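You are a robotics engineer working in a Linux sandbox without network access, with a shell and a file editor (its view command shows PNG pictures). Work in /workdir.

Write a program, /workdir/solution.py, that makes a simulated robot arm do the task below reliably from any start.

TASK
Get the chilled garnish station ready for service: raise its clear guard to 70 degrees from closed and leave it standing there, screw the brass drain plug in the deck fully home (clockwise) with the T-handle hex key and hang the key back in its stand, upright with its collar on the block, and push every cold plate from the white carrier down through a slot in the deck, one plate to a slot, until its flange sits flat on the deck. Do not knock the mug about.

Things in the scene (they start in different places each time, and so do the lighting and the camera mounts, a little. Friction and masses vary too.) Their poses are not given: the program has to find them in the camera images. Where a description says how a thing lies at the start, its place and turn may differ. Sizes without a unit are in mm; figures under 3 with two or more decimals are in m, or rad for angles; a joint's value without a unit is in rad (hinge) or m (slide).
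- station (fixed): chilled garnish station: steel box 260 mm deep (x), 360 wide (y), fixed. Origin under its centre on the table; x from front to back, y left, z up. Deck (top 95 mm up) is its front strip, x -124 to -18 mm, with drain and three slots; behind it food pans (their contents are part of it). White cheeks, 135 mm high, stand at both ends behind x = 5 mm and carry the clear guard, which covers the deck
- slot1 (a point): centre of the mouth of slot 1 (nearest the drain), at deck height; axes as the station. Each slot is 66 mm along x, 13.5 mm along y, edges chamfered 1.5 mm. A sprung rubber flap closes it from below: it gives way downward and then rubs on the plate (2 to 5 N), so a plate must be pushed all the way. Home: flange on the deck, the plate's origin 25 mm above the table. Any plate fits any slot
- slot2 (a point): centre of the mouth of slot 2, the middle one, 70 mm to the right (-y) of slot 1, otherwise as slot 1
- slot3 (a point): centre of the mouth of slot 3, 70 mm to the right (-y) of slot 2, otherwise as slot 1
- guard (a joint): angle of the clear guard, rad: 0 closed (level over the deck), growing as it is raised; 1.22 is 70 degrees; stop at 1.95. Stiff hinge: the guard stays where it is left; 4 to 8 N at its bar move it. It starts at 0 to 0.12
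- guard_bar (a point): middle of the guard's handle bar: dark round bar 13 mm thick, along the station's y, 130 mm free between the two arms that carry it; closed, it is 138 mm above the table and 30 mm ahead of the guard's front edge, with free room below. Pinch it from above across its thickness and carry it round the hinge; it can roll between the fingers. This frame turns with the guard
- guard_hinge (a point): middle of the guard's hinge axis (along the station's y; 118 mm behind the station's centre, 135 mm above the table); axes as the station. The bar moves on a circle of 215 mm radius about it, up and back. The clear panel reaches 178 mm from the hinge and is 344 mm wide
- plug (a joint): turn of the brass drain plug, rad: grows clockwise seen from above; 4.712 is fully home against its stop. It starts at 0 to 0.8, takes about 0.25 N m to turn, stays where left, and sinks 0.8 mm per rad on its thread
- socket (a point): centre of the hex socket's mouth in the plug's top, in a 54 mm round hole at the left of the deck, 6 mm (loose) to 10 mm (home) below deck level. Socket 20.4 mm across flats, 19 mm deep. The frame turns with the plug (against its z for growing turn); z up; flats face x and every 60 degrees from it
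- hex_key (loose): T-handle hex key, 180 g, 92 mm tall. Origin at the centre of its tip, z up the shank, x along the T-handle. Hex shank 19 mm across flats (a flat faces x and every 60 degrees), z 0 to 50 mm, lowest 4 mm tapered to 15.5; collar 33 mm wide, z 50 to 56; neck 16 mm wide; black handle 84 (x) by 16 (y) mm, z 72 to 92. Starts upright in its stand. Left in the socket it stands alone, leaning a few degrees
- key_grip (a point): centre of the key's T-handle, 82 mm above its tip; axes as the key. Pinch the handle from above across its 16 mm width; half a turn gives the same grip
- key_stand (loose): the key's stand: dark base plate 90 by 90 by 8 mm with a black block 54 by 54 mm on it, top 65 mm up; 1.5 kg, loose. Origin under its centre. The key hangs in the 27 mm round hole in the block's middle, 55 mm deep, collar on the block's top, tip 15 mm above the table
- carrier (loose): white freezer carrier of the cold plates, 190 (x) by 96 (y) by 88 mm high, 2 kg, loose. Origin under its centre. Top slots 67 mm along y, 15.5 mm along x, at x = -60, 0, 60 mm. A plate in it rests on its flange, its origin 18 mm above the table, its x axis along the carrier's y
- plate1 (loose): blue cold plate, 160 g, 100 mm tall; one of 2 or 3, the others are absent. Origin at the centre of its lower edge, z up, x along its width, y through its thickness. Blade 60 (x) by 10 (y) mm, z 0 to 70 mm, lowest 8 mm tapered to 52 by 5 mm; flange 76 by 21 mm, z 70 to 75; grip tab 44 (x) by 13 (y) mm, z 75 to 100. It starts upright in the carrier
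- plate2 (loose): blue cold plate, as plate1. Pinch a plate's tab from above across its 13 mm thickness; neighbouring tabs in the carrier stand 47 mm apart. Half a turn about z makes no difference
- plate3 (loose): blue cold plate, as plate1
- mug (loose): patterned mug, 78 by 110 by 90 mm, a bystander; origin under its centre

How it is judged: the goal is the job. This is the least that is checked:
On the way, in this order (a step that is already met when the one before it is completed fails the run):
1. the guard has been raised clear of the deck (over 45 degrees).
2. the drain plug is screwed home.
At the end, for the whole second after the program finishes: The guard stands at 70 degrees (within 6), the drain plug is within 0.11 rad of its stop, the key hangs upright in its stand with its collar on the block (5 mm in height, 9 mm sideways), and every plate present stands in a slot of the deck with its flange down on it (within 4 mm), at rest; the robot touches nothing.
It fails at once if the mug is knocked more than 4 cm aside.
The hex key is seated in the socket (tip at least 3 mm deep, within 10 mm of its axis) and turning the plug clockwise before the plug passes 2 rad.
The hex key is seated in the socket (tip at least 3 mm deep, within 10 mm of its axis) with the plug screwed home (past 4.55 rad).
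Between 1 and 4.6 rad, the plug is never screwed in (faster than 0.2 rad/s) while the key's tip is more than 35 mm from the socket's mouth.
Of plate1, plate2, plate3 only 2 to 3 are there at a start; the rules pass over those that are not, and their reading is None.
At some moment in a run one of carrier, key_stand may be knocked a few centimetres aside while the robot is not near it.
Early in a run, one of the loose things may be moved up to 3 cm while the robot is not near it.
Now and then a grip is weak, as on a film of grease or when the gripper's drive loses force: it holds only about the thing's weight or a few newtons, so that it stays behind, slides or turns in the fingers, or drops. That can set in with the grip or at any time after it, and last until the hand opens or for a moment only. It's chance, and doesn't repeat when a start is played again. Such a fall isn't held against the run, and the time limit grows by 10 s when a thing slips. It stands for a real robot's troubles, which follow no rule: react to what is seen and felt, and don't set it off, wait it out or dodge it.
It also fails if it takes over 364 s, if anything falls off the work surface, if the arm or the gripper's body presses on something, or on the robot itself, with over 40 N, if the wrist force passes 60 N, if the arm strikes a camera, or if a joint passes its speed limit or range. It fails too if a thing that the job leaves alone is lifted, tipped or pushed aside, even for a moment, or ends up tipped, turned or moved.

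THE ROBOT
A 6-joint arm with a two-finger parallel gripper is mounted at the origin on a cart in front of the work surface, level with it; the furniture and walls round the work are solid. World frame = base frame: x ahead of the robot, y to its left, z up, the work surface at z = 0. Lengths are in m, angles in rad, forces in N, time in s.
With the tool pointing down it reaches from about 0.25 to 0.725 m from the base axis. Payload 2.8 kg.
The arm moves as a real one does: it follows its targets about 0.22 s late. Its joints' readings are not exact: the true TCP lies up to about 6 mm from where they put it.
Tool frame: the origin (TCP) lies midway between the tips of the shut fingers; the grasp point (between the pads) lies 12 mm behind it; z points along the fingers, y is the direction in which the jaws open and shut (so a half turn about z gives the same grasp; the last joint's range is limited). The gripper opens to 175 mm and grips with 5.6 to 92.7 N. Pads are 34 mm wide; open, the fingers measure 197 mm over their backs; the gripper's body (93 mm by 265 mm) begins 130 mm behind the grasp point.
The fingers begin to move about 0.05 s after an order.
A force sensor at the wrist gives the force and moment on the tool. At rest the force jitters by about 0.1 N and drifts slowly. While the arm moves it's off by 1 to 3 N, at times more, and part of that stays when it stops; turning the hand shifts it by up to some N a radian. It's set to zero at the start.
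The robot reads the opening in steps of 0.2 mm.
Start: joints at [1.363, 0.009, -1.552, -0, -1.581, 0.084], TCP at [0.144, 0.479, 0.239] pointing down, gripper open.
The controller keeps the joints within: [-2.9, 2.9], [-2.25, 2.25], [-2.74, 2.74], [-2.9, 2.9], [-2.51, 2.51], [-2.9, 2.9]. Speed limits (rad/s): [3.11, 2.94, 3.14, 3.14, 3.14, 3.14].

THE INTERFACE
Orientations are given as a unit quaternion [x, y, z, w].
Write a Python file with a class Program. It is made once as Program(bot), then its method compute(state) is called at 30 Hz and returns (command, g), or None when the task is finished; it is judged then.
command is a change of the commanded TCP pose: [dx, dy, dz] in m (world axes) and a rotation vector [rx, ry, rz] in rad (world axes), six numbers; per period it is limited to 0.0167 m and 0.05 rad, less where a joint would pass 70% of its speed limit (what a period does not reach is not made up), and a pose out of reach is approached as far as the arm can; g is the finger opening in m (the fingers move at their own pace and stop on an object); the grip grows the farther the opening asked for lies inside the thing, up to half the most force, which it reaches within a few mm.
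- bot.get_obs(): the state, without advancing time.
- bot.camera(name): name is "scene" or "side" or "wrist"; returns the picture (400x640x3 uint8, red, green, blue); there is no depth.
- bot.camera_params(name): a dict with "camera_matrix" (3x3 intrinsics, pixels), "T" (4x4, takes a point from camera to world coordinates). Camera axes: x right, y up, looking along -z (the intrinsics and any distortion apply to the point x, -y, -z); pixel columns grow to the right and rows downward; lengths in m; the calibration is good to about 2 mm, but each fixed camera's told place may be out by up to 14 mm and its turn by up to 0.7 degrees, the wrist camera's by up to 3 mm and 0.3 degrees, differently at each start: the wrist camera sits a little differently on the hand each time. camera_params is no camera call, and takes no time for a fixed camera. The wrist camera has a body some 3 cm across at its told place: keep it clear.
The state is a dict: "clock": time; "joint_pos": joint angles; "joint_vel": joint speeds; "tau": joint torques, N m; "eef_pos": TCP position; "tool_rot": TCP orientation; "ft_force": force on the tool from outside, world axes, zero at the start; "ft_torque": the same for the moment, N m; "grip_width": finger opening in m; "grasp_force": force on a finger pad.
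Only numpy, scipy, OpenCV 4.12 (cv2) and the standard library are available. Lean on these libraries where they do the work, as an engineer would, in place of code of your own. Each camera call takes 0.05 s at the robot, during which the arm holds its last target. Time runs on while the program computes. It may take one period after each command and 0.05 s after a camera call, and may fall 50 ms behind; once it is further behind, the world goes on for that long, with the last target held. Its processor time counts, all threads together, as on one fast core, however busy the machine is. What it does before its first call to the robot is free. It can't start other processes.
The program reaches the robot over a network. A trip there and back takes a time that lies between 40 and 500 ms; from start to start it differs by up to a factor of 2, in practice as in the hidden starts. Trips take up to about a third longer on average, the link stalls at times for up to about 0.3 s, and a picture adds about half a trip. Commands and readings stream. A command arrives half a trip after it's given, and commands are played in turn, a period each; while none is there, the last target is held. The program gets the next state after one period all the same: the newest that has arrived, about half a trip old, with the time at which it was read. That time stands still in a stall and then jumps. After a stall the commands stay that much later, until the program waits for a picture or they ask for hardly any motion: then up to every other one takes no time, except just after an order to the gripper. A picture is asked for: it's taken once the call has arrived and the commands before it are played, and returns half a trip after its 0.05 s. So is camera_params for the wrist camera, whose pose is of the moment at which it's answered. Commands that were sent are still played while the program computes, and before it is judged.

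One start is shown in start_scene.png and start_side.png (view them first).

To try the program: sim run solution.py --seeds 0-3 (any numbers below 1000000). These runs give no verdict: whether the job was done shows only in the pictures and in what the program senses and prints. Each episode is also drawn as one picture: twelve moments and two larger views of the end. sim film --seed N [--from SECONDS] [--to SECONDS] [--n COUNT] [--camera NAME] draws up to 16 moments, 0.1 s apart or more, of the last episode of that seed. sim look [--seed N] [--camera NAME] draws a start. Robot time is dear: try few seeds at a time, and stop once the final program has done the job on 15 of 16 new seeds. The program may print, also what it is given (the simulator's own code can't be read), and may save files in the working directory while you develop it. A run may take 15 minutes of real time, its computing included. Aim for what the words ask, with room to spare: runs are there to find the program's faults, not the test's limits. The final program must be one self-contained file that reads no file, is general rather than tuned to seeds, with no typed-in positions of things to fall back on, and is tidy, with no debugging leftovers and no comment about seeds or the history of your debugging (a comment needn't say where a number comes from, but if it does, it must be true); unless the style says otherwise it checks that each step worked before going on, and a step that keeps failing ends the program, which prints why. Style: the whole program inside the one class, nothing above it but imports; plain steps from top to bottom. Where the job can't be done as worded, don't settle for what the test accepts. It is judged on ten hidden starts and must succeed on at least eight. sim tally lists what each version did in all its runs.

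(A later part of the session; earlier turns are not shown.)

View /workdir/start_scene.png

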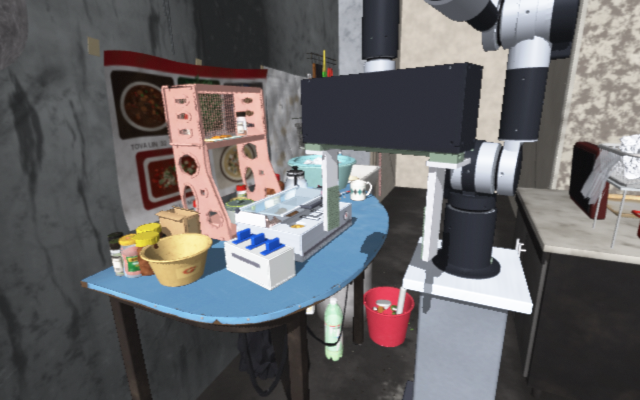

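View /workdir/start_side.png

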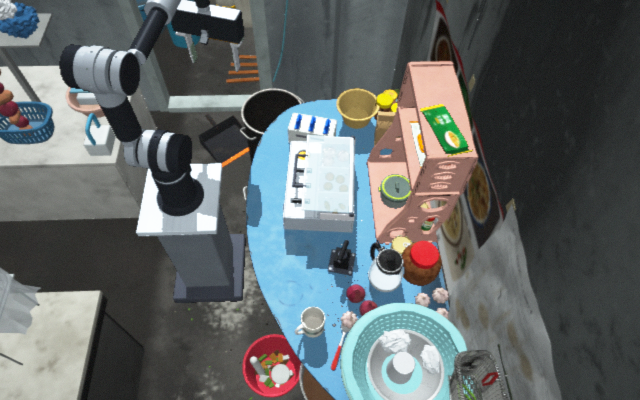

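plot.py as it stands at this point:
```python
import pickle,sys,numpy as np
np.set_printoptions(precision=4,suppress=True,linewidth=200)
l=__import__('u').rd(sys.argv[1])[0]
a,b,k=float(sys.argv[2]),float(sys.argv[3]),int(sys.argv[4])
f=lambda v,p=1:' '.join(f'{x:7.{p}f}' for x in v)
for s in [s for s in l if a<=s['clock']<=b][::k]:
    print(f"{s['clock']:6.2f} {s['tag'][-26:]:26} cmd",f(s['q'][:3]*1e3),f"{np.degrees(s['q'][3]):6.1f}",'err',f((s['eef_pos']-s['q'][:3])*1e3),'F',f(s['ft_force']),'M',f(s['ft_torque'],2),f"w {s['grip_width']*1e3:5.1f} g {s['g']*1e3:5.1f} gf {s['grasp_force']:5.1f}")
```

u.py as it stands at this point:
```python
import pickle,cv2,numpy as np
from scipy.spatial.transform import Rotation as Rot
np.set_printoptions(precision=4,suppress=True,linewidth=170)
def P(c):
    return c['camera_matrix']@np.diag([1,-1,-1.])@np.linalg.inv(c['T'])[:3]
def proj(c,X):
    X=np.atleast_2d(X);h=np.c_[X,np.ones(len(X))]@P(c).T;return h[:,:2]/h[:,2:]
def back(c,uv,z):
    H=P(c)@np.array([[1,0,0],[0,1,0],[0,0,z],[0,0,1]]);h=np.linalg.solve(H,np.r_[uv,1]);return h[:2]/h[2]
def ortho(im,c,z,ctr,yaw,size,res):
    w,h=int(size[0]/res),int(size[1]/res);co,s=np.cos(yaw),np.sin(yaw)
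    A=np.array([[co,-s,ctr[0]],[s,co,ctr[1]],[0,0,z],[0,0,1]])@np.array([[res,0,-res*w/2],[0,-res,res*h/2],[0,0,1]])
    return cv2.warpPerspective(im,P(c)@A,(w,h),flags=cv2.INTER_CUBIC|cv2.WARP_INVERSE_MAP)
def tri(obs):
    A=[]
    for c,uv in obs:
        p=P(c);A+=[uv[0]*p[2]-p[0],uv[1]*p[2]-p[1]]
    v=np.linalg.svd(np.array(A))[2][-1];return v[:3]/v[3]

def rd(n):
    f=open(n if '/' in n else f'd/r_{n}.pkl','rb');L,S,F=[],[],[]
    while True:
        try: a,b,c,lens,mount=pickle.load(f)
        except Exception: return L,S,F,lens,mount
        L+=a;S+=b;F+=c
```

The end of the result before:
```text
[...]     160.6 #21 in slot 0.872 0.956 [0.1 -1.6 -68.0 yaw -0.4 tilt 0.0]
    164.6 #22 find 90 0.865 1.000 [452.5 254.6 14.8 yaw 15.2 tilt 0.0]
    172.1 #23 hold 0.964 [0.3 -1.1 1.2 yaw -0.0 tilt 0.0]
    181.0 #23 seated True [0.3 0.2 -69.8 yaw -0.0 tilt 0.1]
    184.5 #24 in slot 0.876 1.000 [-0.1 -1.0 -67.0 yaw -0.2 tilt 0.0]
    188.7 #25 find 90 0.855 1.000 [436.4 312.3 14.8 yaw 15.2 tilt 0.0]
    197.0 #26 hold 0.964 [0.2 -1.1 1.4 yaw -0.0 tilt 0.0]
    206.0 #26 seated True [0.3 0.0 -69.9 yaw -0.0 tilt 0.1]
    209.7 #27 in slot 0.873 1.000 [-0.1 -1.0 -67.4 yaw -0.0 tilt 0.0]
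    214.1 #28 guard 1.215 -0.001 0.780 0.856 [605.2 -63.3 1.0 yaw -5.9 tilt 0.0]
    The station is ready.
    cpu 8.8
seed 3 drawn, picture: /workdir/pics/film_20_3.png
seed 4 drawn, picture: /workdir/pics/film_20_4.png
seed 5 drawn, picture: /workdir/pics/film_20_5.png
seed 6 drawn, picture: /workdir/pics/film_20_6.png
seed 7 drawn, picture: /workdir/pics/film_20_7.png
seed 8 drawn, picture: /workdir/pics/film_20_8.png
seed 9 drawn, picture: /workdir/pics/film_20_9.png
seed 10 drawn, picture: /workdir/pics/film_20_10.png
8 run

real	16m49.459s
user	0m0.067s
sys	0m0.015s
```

View /workdir/pics/film_20_7.png

```bash
cd /workdir; python3 plot.py 9577 186.5 191 4 | cut -c1-200; python3 plot.py 9626 171 175 4;  grep -E "^seed.*ran|stroke|hold|inserted|blocked" o1.txt | awk '/^seed/{print;next} /stroke/{printf "  [S %s %s]",$8,$9} /hold/{printf " h%s",$7} /blocked/{printf " BLOCK"} END{print ""}'; python3 - <<'E'
from u import *
import glob
for f in sorted(glob.glob('d/r_9*.pkl')):
    L=rd(f)[0]; ev=[];prev=None
    held=[s for s in L if s['g']<.011 and s['g']>.001 and abs(s['grip_width']-s['g']-.006)<.0035]
    weak=[(round(s['clock'],1),round(s['grasp_force'])) for s in held if s['grasp_force']<30 and 'pinch' not in s['tag']]
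    print(f,len(weak),weak[::6][:12],'q6',round(max(abs(s['joint_pos'][5]) for s in L),2), 'q5',round(max(abs(s['joint_pos'][4]) for s in L),2),'q3',round(max(abs(s['joint_pos'][2]) for s in L),2))
E
```

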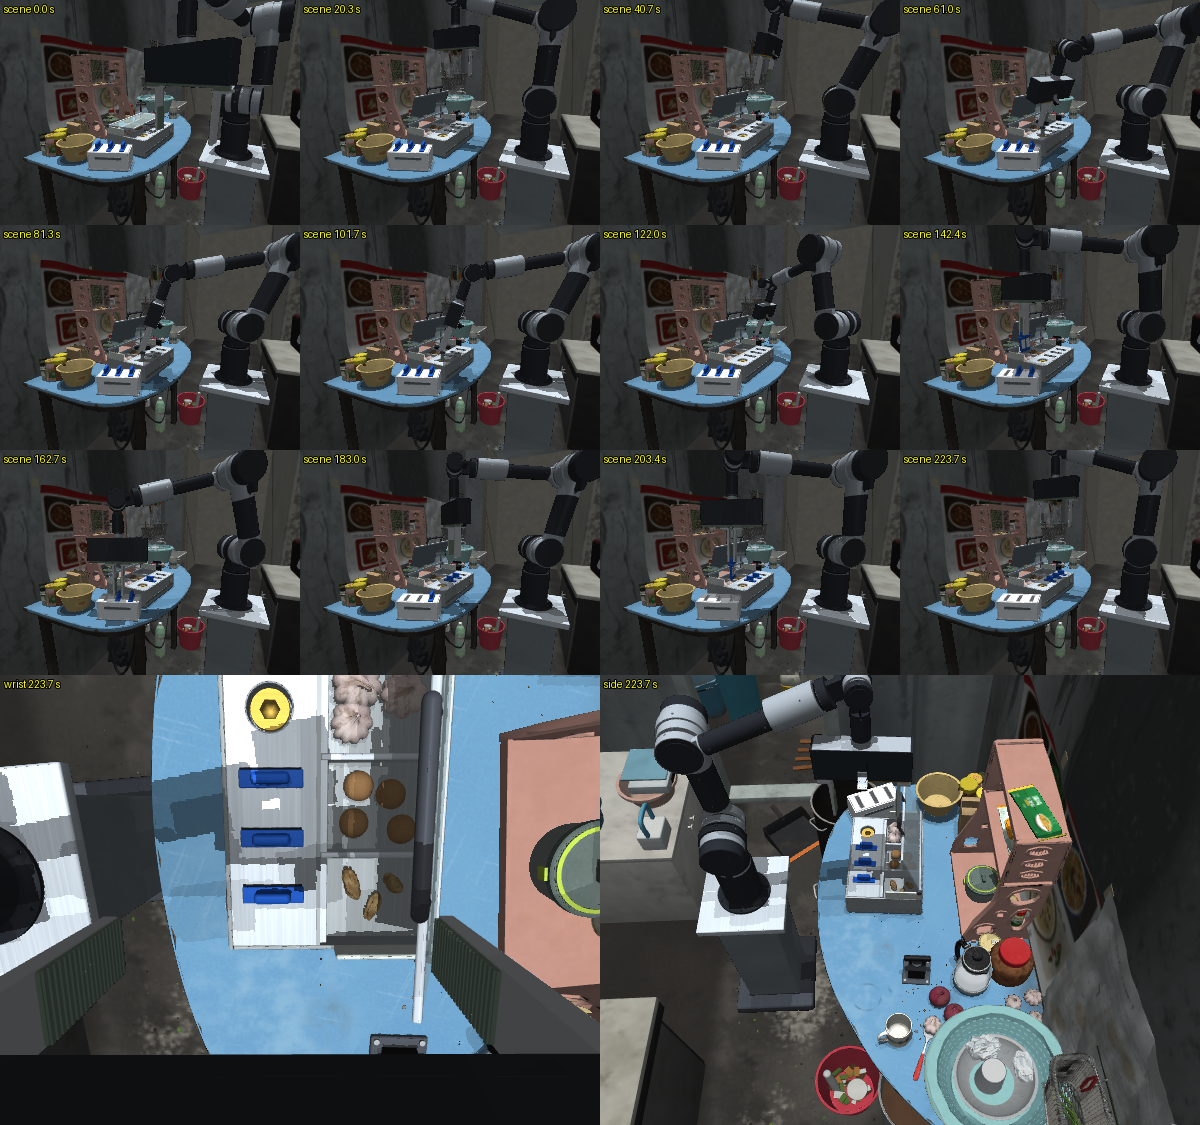

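```text
186.53 ates/take_plate/grasp/move cmd   419.6   340.6   148.6  111.4 err    -0.5     1.0     6.9 F    -0.6     0.3    -0.1 M   -0.21   -0.07    0.00 w  25.1 g  25.0 gf   0.0
186.65 ates/take_plate/grasp/move cmd   419.6   340.6   135.4  111.4 err    -0.2     0.5    20.1 F    -0.6     0.7    -0.2 M   -0.22   -0.08   -0.01 w  24.9 g  25.0 gf   0.0
186.78 ates/take_plate/grasp/move cmd   419.6   340.6   119.2  111.4 err    -0.0     0.3    36.2 F    -0.6     0.7     0.1 M   -0.20   -0.08    0.00 w  24.9 g  25.0 gf   0.0
186.91 ates/take_plate/grasp/move cmd   419.6   340.6   104.8  111.4 err    -0.1     0.1    49.0 F    -0.5     0.5     0.7 M   -0.20   -0.06   -0.00 w  24.9 g  25.0 gf   0.0
187.04 ates/take_plate/grasp/move cmd   419.6   340.6    96.4  111.4 err     0.3     0.2    50.1 F    -0.7     0.8     1.1 M   -0.21   -0.08    0.01 w  24.9 g  25.0 gf   0.0
187.15 ke_plate/grasp/settle/wait cmd   419.6   340.6    95.3  111.4 err     0.1     0.1    40.8 F    -0.5     0.4     0.7 M   -0.22   -0.07    0.00 w  24.9 g  25.0 gf   0.0
187.30 ke_plate/grasp/settle/wait cmd   419.6   340.6    95.3  111.4 err    -0.1    -0.1    24.0 F    -1.1     0.4    -0.8 M   -0.21   -0.07   -0.00 w  24.9 g  25.0 gf   0.0
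187.43 ke_plate/grasp/settle/wait cmd   419.6   340.6    95.3  111.4 err    -0.3    -0.2    11.0 F    -0.5     0.5    -0.5 M   -0.22   -0.07   -0.00 w  24.9 g  25.0 gf   0.0
187.57 ke_plate/grasp/settle/wait cmd   419.6   340.6    95.3  111.4 err    -0.3    -0.2     3.7 F    -0.8     0.6    -0.5 M   -0.22   -0.06   -0.01 w  24.9 g  25.0 gf   0.0
187.66 es/take_plate/grasp/settle cmd   419.6   340.6    95.3  111.4 err    -0.1    -0.0     1.9 F    -0.6     0.4    -0.2 M   -0.21   -0.06   -0.00 w  24.9 g  25.0 gf   0.0
187.85 ake_plate/grasp/pinch/wait cmd   419.6   340.6    95.3  111.4 err     0.2     0.2     0.9 F    -0.5     0.5     0.0 M   -0.21   -0.07   -0.01 w  24.9 g   7.0 gf   0.0
187.95 ake_plate/grasp/pinch/wait cmd   419.6   340.6    95.3  111.4 err     0.2     0.2     0.7 F    -0.6     0.3     0.1 M   -0.23   -0.06   -0.00 w  24.9 g   7.0 gf   0.0
188.12 ake_plate/grasp/pinch/wait cmd   419.6   340.6    95.3  111.4 err     0.1     0.1     0.4 F    -1.7    -0.1     1.8 M   -0.40    0.25    0.04 w  12.8 g   7.0 gf  46.3
188.25 ake_plate/grasp/pinch/wait cmd   419.6   340.6    95.3  111.4 err     0.1     0.1     0.4 F    -1.5    -0.3     2.0 M   -0.37    0.24    0.04 w  12.8 g   7.0 gf  46.3
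188.38 ake_plate/grasp/pinch/wait cmd   419.6   340.6    95.3  111.4 err    -0.0     0.1     0.4 F    -1.4     0.1     0.9 M   -0.29    0.21    0.04 w  13.0 g   7.0 gf  10.0
188.49 ake_plate/grasp/pinch/wait cmd   419.6   340.6    95.3  111.4 err    -0.0     0.1     0.4 F    -1.2     0.4     0.8 M   -0.26    0.13    0.02 w  13.0 g   7.0 gf   8.7
188.65 ates/take_plate/grasp/move cmd   419.6   340.6    96.6  111.4 err    -0.0     0.1    -0.9 F    -1.3     0.2     0.9 M   -0.27    0.13    0.02 w  13.0 g   7.0 gf   8.7
188.78 ates/take_plate/grasp/move cmd   419.6   340.6   106.0  111.4 err    -0.0     0.1   -10.5 F    -1.0     0.4     0.7 M   -0.25    0.04    0.02 w  13.0 g   7.0 gf   8.7
188.91 ates/take_plate/grasp/move cmd   419.6   340.6   122.7  111.4 err    -0.0     0.1   -27.3 F    -0.7     0.3     0.8 M   -0.22    0.01    0.01 w  13.0 g   7.0 gf   8.7
189.04 ates/take_plate/grasp/move cmd   419.6   340.6   142.9  111.4 err    -0.0     0.1   -47.5 F    -0.9     0.4     0.7 M   -0.21    0.01    0.00 w  13.0 g   7.0 gf   8.7
189.17 ates/take_plate/grasp/move cmd   419.6   340.6   162.0  111.4 err    -1.1    -0.6   -65.0 F    -0.8     0.4    -2.5 M   -0.26   -0.09    0.01 w  13.0 g   7.0 gf   8.7
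189.30 ates/take_plate/grasp/move cmd   419.6   340.6   175.5  111.4 err    -1.2    -0.3   -66.3 F    -0.9     0.4    -2.0 M   -0.27   -0.04    0.01 w  13.0 g   7.0 gf   8.7
189.45 slot/release/fingers_ready cmd   419.6   340.6   177.6  111.4 err    -0.3     1.0   -46.8 F     0.2     0.7    -0.8 M   -0.22   -0.07    0.01 w   7.5 g  28.0 gf   0.0
189.59 slot/release/fingers_ready cmd   419.6   340.6   177.6  111.4 err     0.3     0.9   -26.1 F    -1.1     0.6     0.2 M   -0.21   -0.07    0.01 w   7.0 g  28.0 gf   0.0
189.69 slot/release/fingers_ready cmd   419.6   340.6   177.6  111.4 err     0.5     0.8   -13.9 F    -0.3     0.8    -0.2 M   -0.22   -0.08   -0.00 w   7.0 g  28.0 gf   0.0
189.82 slot/release/fingers_ready cmd   419.6   340.6   177.6  111.4 err     0.4     0.6    -4.3 F    -0.8     0.2     0.6 M   -0.21   -0.06   -0.00 w  24.3 g  28.0 gf   0.0
189.96 ad_plates/finish_slot/move cmd   419.6   340.6   188.4  111.4 err     0.0     0.1   -12.3 F    -0.7     0.6    -0.4 M   -0.21   -0.06   -0.00 w  27.7 g  28.0 gf   0.0
190.08 ad_plates/finish_slot/move cmd   419.6   340.6   211.4  111.4 err    -0.2    -0.0   -34.5 F    -0.9     0.3    -0.4 M   -0.21   -0.05    0.00 w  28.0 g  28.0 gf   0.0
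190.25 ad_plates/finish_slot/move cmd   419.6   340.6   226.8  111.4 err    -0.1    -0.1   -49.4 F    -0.5     0.4    -0.5 M   -0.21   -0.07   -0.01 w  28.0 g  28.0 gf   0.0
190.37 nd_plates/survey/rise/move cmd   419.6   340.6   236.0  111.4 err    -0.5    -0.3   -55.9 F    -0.9     0.5    -2.1 M   -0.23   -0.08   -0.01 w  28.0 g 175.0 gf   0.0
190.53 nd_plates/survey/rise/move cmd   419.6   340.6   254.0  111.4 err    -0.1    -0.1   -56.9 F    -1.1     0.9    -0.7 M   -0.21   -0.07   -0.00 w  28.0 g 175.0 gf   0.0
190.66 nd_plates/survey/look/move cmd   419.7   340.7   255.5  110.9 err     0.7     0.5   -39.7 F    -0.5     0.6     1.2 M   -0.19   -0.08   -0.00 w  29.8 g 175.0 gf   0.0
190.77 nd_plates/survey/look/move cmd   420.2   341.1   257.5  108.7 err    -0.1    -0.1   -32.2 F    -0.6     0.4    -0.4 M   -0.22   -0.08    0.00 w  51.4 g 175.0 gf   0.0
190.91 nd_plates/survey/look/move cmd   421.1   341.9   261.1  104.9 err    -1.4    -1.2   -20.8 F    -1.2     0.6     0.5 M   -0.22   -0.07    0.00 w  86.7 g 175.0 gf   0.0
171.00 ates/take_plate/grasp/move cmd   499.5  -228.3   150.7   13.7 err    -0.2     0.1     4.3 F    -1.4    -0.9    -0.3 M   -0.03    0.24    0.03 w  24.9 g  25.0 gf   0.0
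171.14 ates/take_plate/grasp/move cmd   499.5  -228.3   138.8   13.7 err     0.0     0.2    16.3 F    -1.5    -1.0    -0.2 M   -0.04    0.23    0.03 w  24.9 g  25.0 gf   0.0
171.20 ates/take_plate/grasp/move cmd   499.5  -228.3   123.0   13.7 err     0.1     0.2    32.2 F    -1.4    -1.1    -0.2 M   -0.04    0.24    0.02 w  24.9 g  25.0 gf   0.0
171.40 ates/take_plate/grasp/move cmd   499.5  -228.3   107.7   13.7 err     1.6    -0.5    46.7 F    -1.3    -1.0     1.0 M   -0.04    0.19    0.02 w  24.9 g  25.0 gf   0.0
171.53 ates/take_plate/grasp/move cmd   499.5  -228.3    97.5   13.7 err     1.0    -0.4    50.3 F    -1.1    -0.7    -0.5 M   -0.04    0.27    0.03 w  24.9 g  25.0 gf   0.0
171.64 ke_plate/grasp/settle/wait cmd   499.5  -228.3    95.0   13.7 err     0.6    -0.1    48.1 F    -1.1    -1.5     0.5 M   -0.03    0.24    0.02 w  24.9 g  25.0 gf   0.0
171.80 ke_plate/grasp/settle/wait cmd   499.5  -228.3    95.0   13.7 err     0.6    -0.2    35.1 F    -1.9    -0.8    -0.2 M   -0.03    0.24    0.02 w  24.9 g  25.0 gf   0.0
171.94 ke_plate/grasp/settle/wait cmd   499.5  -228.3    95.0   13.7 err    -0.0     0.1    19.5 F    -1.9    -1.2    -0.5 M   -0.03    0.25    0.03 w  24.9 g  25.0 gf   0.0
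172.07 es/take_plate/grasp/settle cmd   499.5  -228.3    95.0   13.7 err    -0.3     0.3     8.5 F    -1.5    -0.5    -0.8 M   -0.04    0.26    0.03 w  24.9 g  25.0 gf   0.0
172.21 es/take_plate/grasp/settle cmd   499.5  -228.3    95.0   13.7 err    -0.2     0.2     2.5 F    -1.5    -0.8    -0.6 M   -0.03    0.24    0.03 w  24.9 g  25.0 gf   0.0
172.32 es/take_plate/grasp/settle cmd   499.5  -228.3    95.0   13.7 err     0.2     0.0     1.4 F    -1.7    -1.3    -0.3 M   -0.03    0.24    0.03 w  24.9 g  25.0 gf   0.0
172.46 ake_plate/grasp/pinch/wait cmd   499.5  -228.3    95.0   13.7 err     0.3    -0.0     0.9 F    -1.5    -0.8     0.0 M   -0.04    0.25    0.03 w  24.9 g   7.0 gf   0.0
172.61 ake_plate/grasp/pinch/wait cmd   499.5  -228.3    95.0   13.7 err     0.2     0.0     0.6 F    -1.6    -0.8    -0.2 M   -0.04    0.24    0.03 w  24.0 g   7.0 gf   0.0
172.73 ake_plate/grasp/pinch/wait cmd   499.5  -228.3    95.0   13.7 err     0.2     0.0     0.5 F    -1.6    -1.3     1.2 M   -0.06    0.21    0.02 w  12.8 g   7.0 gf  46.3
172.88 ake_plate/grasp/pinch/wait cmd   499.5  -228.3    95.0   13.7 err     0.2     0.0     0.5 F    -1.4    -1.1     1.1 M   -0.06    0.20    0.01 w  12.8 g   7.0 gf  46.3
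173.01 ake_plate/grasp/pinch/wait cmd   499.5  -228.3    95.0   13.7 err     0.2     0.0     0.5 F    -1.6    -0.5     0.7 M    0.08    0.24    0.05 w  13.0 g   7.0 gf   7.5
173.11 ake_plate/grasp/pinch/wait cmd   499.5  -228.3    95.0   13.7 err     0.2     0.0     0.5 F    -1.4    -0.7     0.6 M    0.05    0.20    0.04 w  13.0 g   7.0 gf   7.4
173.26 ates/take_plate/grasp/move cmd   499.5  -228.3    99.9   13.7 err     0.0     0.0    -4.7 F    -1.5    -0.8     0.6 M    0.05    0.21    0.04 w  13.0 g   7.0 gf   7.4
173.40 ates/take_plate/grasp/move cmd   499.5  -228.3   113.4   13.7 err    -0.0    -0.0   -18.2 F    -1.3    -0.6     0.6 M    0.08    0.20    0.05 w  13.0 g   7.0 gf   7.4
173.53 ates/take_plate/grasp/move cmd   499.5  -228.3   132.4   13.7 err    -0.0    -0.0   -37.3 F    -1.4    -0.7     0.4 M    0.08    0.20    0.05 w  13.0 g   7.0 gf   7.4
173.67 ates/take_plate/grasp/move cmd   499.5  -228.3   152.6   13.7 err    -1.1     0.5   -56.7 F    -1.5    -1.2    -2.7 M   -0.07    0.27    0.03 w  13.0 g   7.0 gf   7.4
173.80 ates/take_plate/grasp/move cmd   499.5  -228.3   169.3   13.7 err    -1.2     0.8   -62.6 F    -1.2    -0.3    -1.7 M   -0.00    0.27    0.03 w  13.0 g   7.0 gf   7.4
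173.93 slot/release/fingers_ready cmd   499.5  -228.3   175.2   13.7 err     0.3     0.6   -49.7 F    -0.9    -0.3    -0.3 M   -0.05    0.24    0.02 w   8.1 g  28.0 gf   0.0
174.07 slot/release/fingers_ready cmd   499.5  -228.3   175.2   13.7 err     1.0     0.6   -29.8 F    -0.7    -0.4     0.3 M   -0.03    0.24    0.02 w   7.1 g  28.0 gf   0.0
174.18 slot/release/fingers_ready cmd   499.5  -228.3   175.2   13.7 err     1.0     0.2   -15.5 F    -1.5    -0.9     0.4 M   -0.04    0.23    0.02 w   7.9 g  28.0 gf   0.0
174.32 ad_plates/finish_slot/move cmd   499.5  -228.3   175.9   13.7 err     0.8    -0.1    -4.5 F    -1.3    -0.7     0.5 M   -0.03    0.24    0.04 w  26.4 g  28.0 gf   0.0
174.47 ad_plates/finish_slot/move cmd   499.5  -228.3   191.3   13.7 err    -0.0     0.1   -17.4 F    -1.6    -1.0    -0.2 M   -0.03    0.24    0.03 w  27.9 g  28.0 gf   0.0
174.53 ad_plates/finish_slot/move cmd   499.5  -228.3   214.4   13.7 err    -0.1     0.2   -40.2 F    -1.5    -0.8    -0.2 M   -0.03    0.24    0.04 w  28.0 g  28.0 gf   0.0
174.74 ad_plates/finish_slot/move cmd   499.5  -228.3   225.2   13.7 err    -0.4     0.2   -49.5 F    -1.5    -0.8    -0.9 M   -0.05    0.24    0.04 w  28.0 g  28.0 gf   0.0
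174.85 nd_plates/survey/rise/move cmd   499.5  -228.3   237.5   13.7 err    -0.2     0.1   -56.9 F    -1.3    -1.2     0.1 M   -0.04    0.24    0.03 w  28.0 g 175.0 gf   0.0
175.00 nd_plates/survey/rise/move cmd   499.5  -228.3   254.1   13.7 err    -0.4     0.2   -65.5 F    -1.6    -0.8    -1.3 M   -0.03    0.27    0.02 w  28.0 g 175.0 gf   0.0
seed 3: ran (211.84 s, 2.11 s of it while the program computed)
 h-1.0  [S 0.243 0.243] h-0.9  [S 0.233 0.233] h-1.0  [S 0.208 0.208] h-1.1  [S 0.230 0.230] h-0.9  [S 0.215 0.363] h-0.9 h-0.7 h0.5 h-2.0seed 4: ran (46.28 s, 1.52 s of it while the program computed)
seed 5: ran (208.33 s, 1.94 s of it while the program computed)
 h-0.4  [S 0.183 0.183] h-0.3  [S 0.157 0.157] h-0.4  [S 0.167 0.167] h-0.4  [S 0.162 0.162] h-0.3  [S 0.159 0.374] h-0.5 h-0.2 h-0.3 h0.1seed 6: ran (200.12 s, 1.78 s of it while the program computed)
 h-0.7  [S 0.309 0.309] h-0.7  [S 0.283 0.283] h-0.8  [S 0.289 0.289] h-0.7  [S 0.269 0.375] h-0.7 h-4.2 h0.3 h0.2seed 7: ran (223.68 s, 2.15 s of it while the program computed)
 h-0.5  [S 0.221 0.221] h-0.7  [S 0.202 0.202] h-0.7  [S 0.202 0.202] h-0.6  [S 0.210 0.210] h-0.6  [S 0.197 0.373] h-0.6 h-0.1 h-0.3 h-0.2seed 8: ran (173.85 s, 1.59 s of it while the program computed)
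 h-0.3  [S 0.227 0.227] h-0.5  [S 0.238 0.238] h-0.4  [S 0.223 0.223] h-0.4  [S 0.221 0.368] h-0.4 h-0.2 h-0.1seed 9: ran (201.53 s, 1.91 s of it while the program computed)
 h0.4  [S 0.226 0.226] h0.7  [S 0.258 0.258] h0.6  [S 0.271 0.271] h0.6  [S 0.271 0.271] h0.6  [S 0.274 0.386] h0.2 h-1.1 h-3.3 h-1.1seed 10: ran (215.67 s, 1.76 s of it while the program computed)
 h0.2  [S 0.187 0.187] h0.3  [S 0.209 0.209] h0.4  [S 0.218 0.218] h0.3  [S 0.198 0.198] h0.3  [S 0.202 0.363] h0.2 h1.1 h1.2 h1.4
d/r_9577.pkl 23 [(188.6, 9), (188.8, 9), (189.0, 9), (189.2, 9)] q6 1.95 q5 1.91 q3 2.18
d/r_9584.pkl 1 [(129.1, 12)] q6 1.9 q5 1.92 q3 2.22
d/r_9594.pkl 0 [] q6 2.13 q5 1.91 q3 2.31
d/r_9595.pkl 0 [] q6 1.72 q5 1.93 q3 1.8
d/r_9599.pkl 0 [] q6 1.65 q5 1.94 q3 2.02
d/r_9606.pkl 22 [(189.4, 22), (189.6, 22), (189.8, 22), (190.0, 22)] q6 1.87 q5 1.91 q3 2.26
d/r_9620.pkl 0 [] q6 1.68 q5 1.91 q3 2.41
d/r_9621.pkl 0 [] q6 1.9 q5 1.93 q3 2.16
d/r_9626.pkl 25 [(154.4, 21), (173.3, 7), (173.4, 7), (173.7, 7), (173.9, 0)] q6 1.68 q5 1.92 q3 2.12
d/r_9632.pkl 0 [] q6 1.66 q5 1.91 q3 2.15
```

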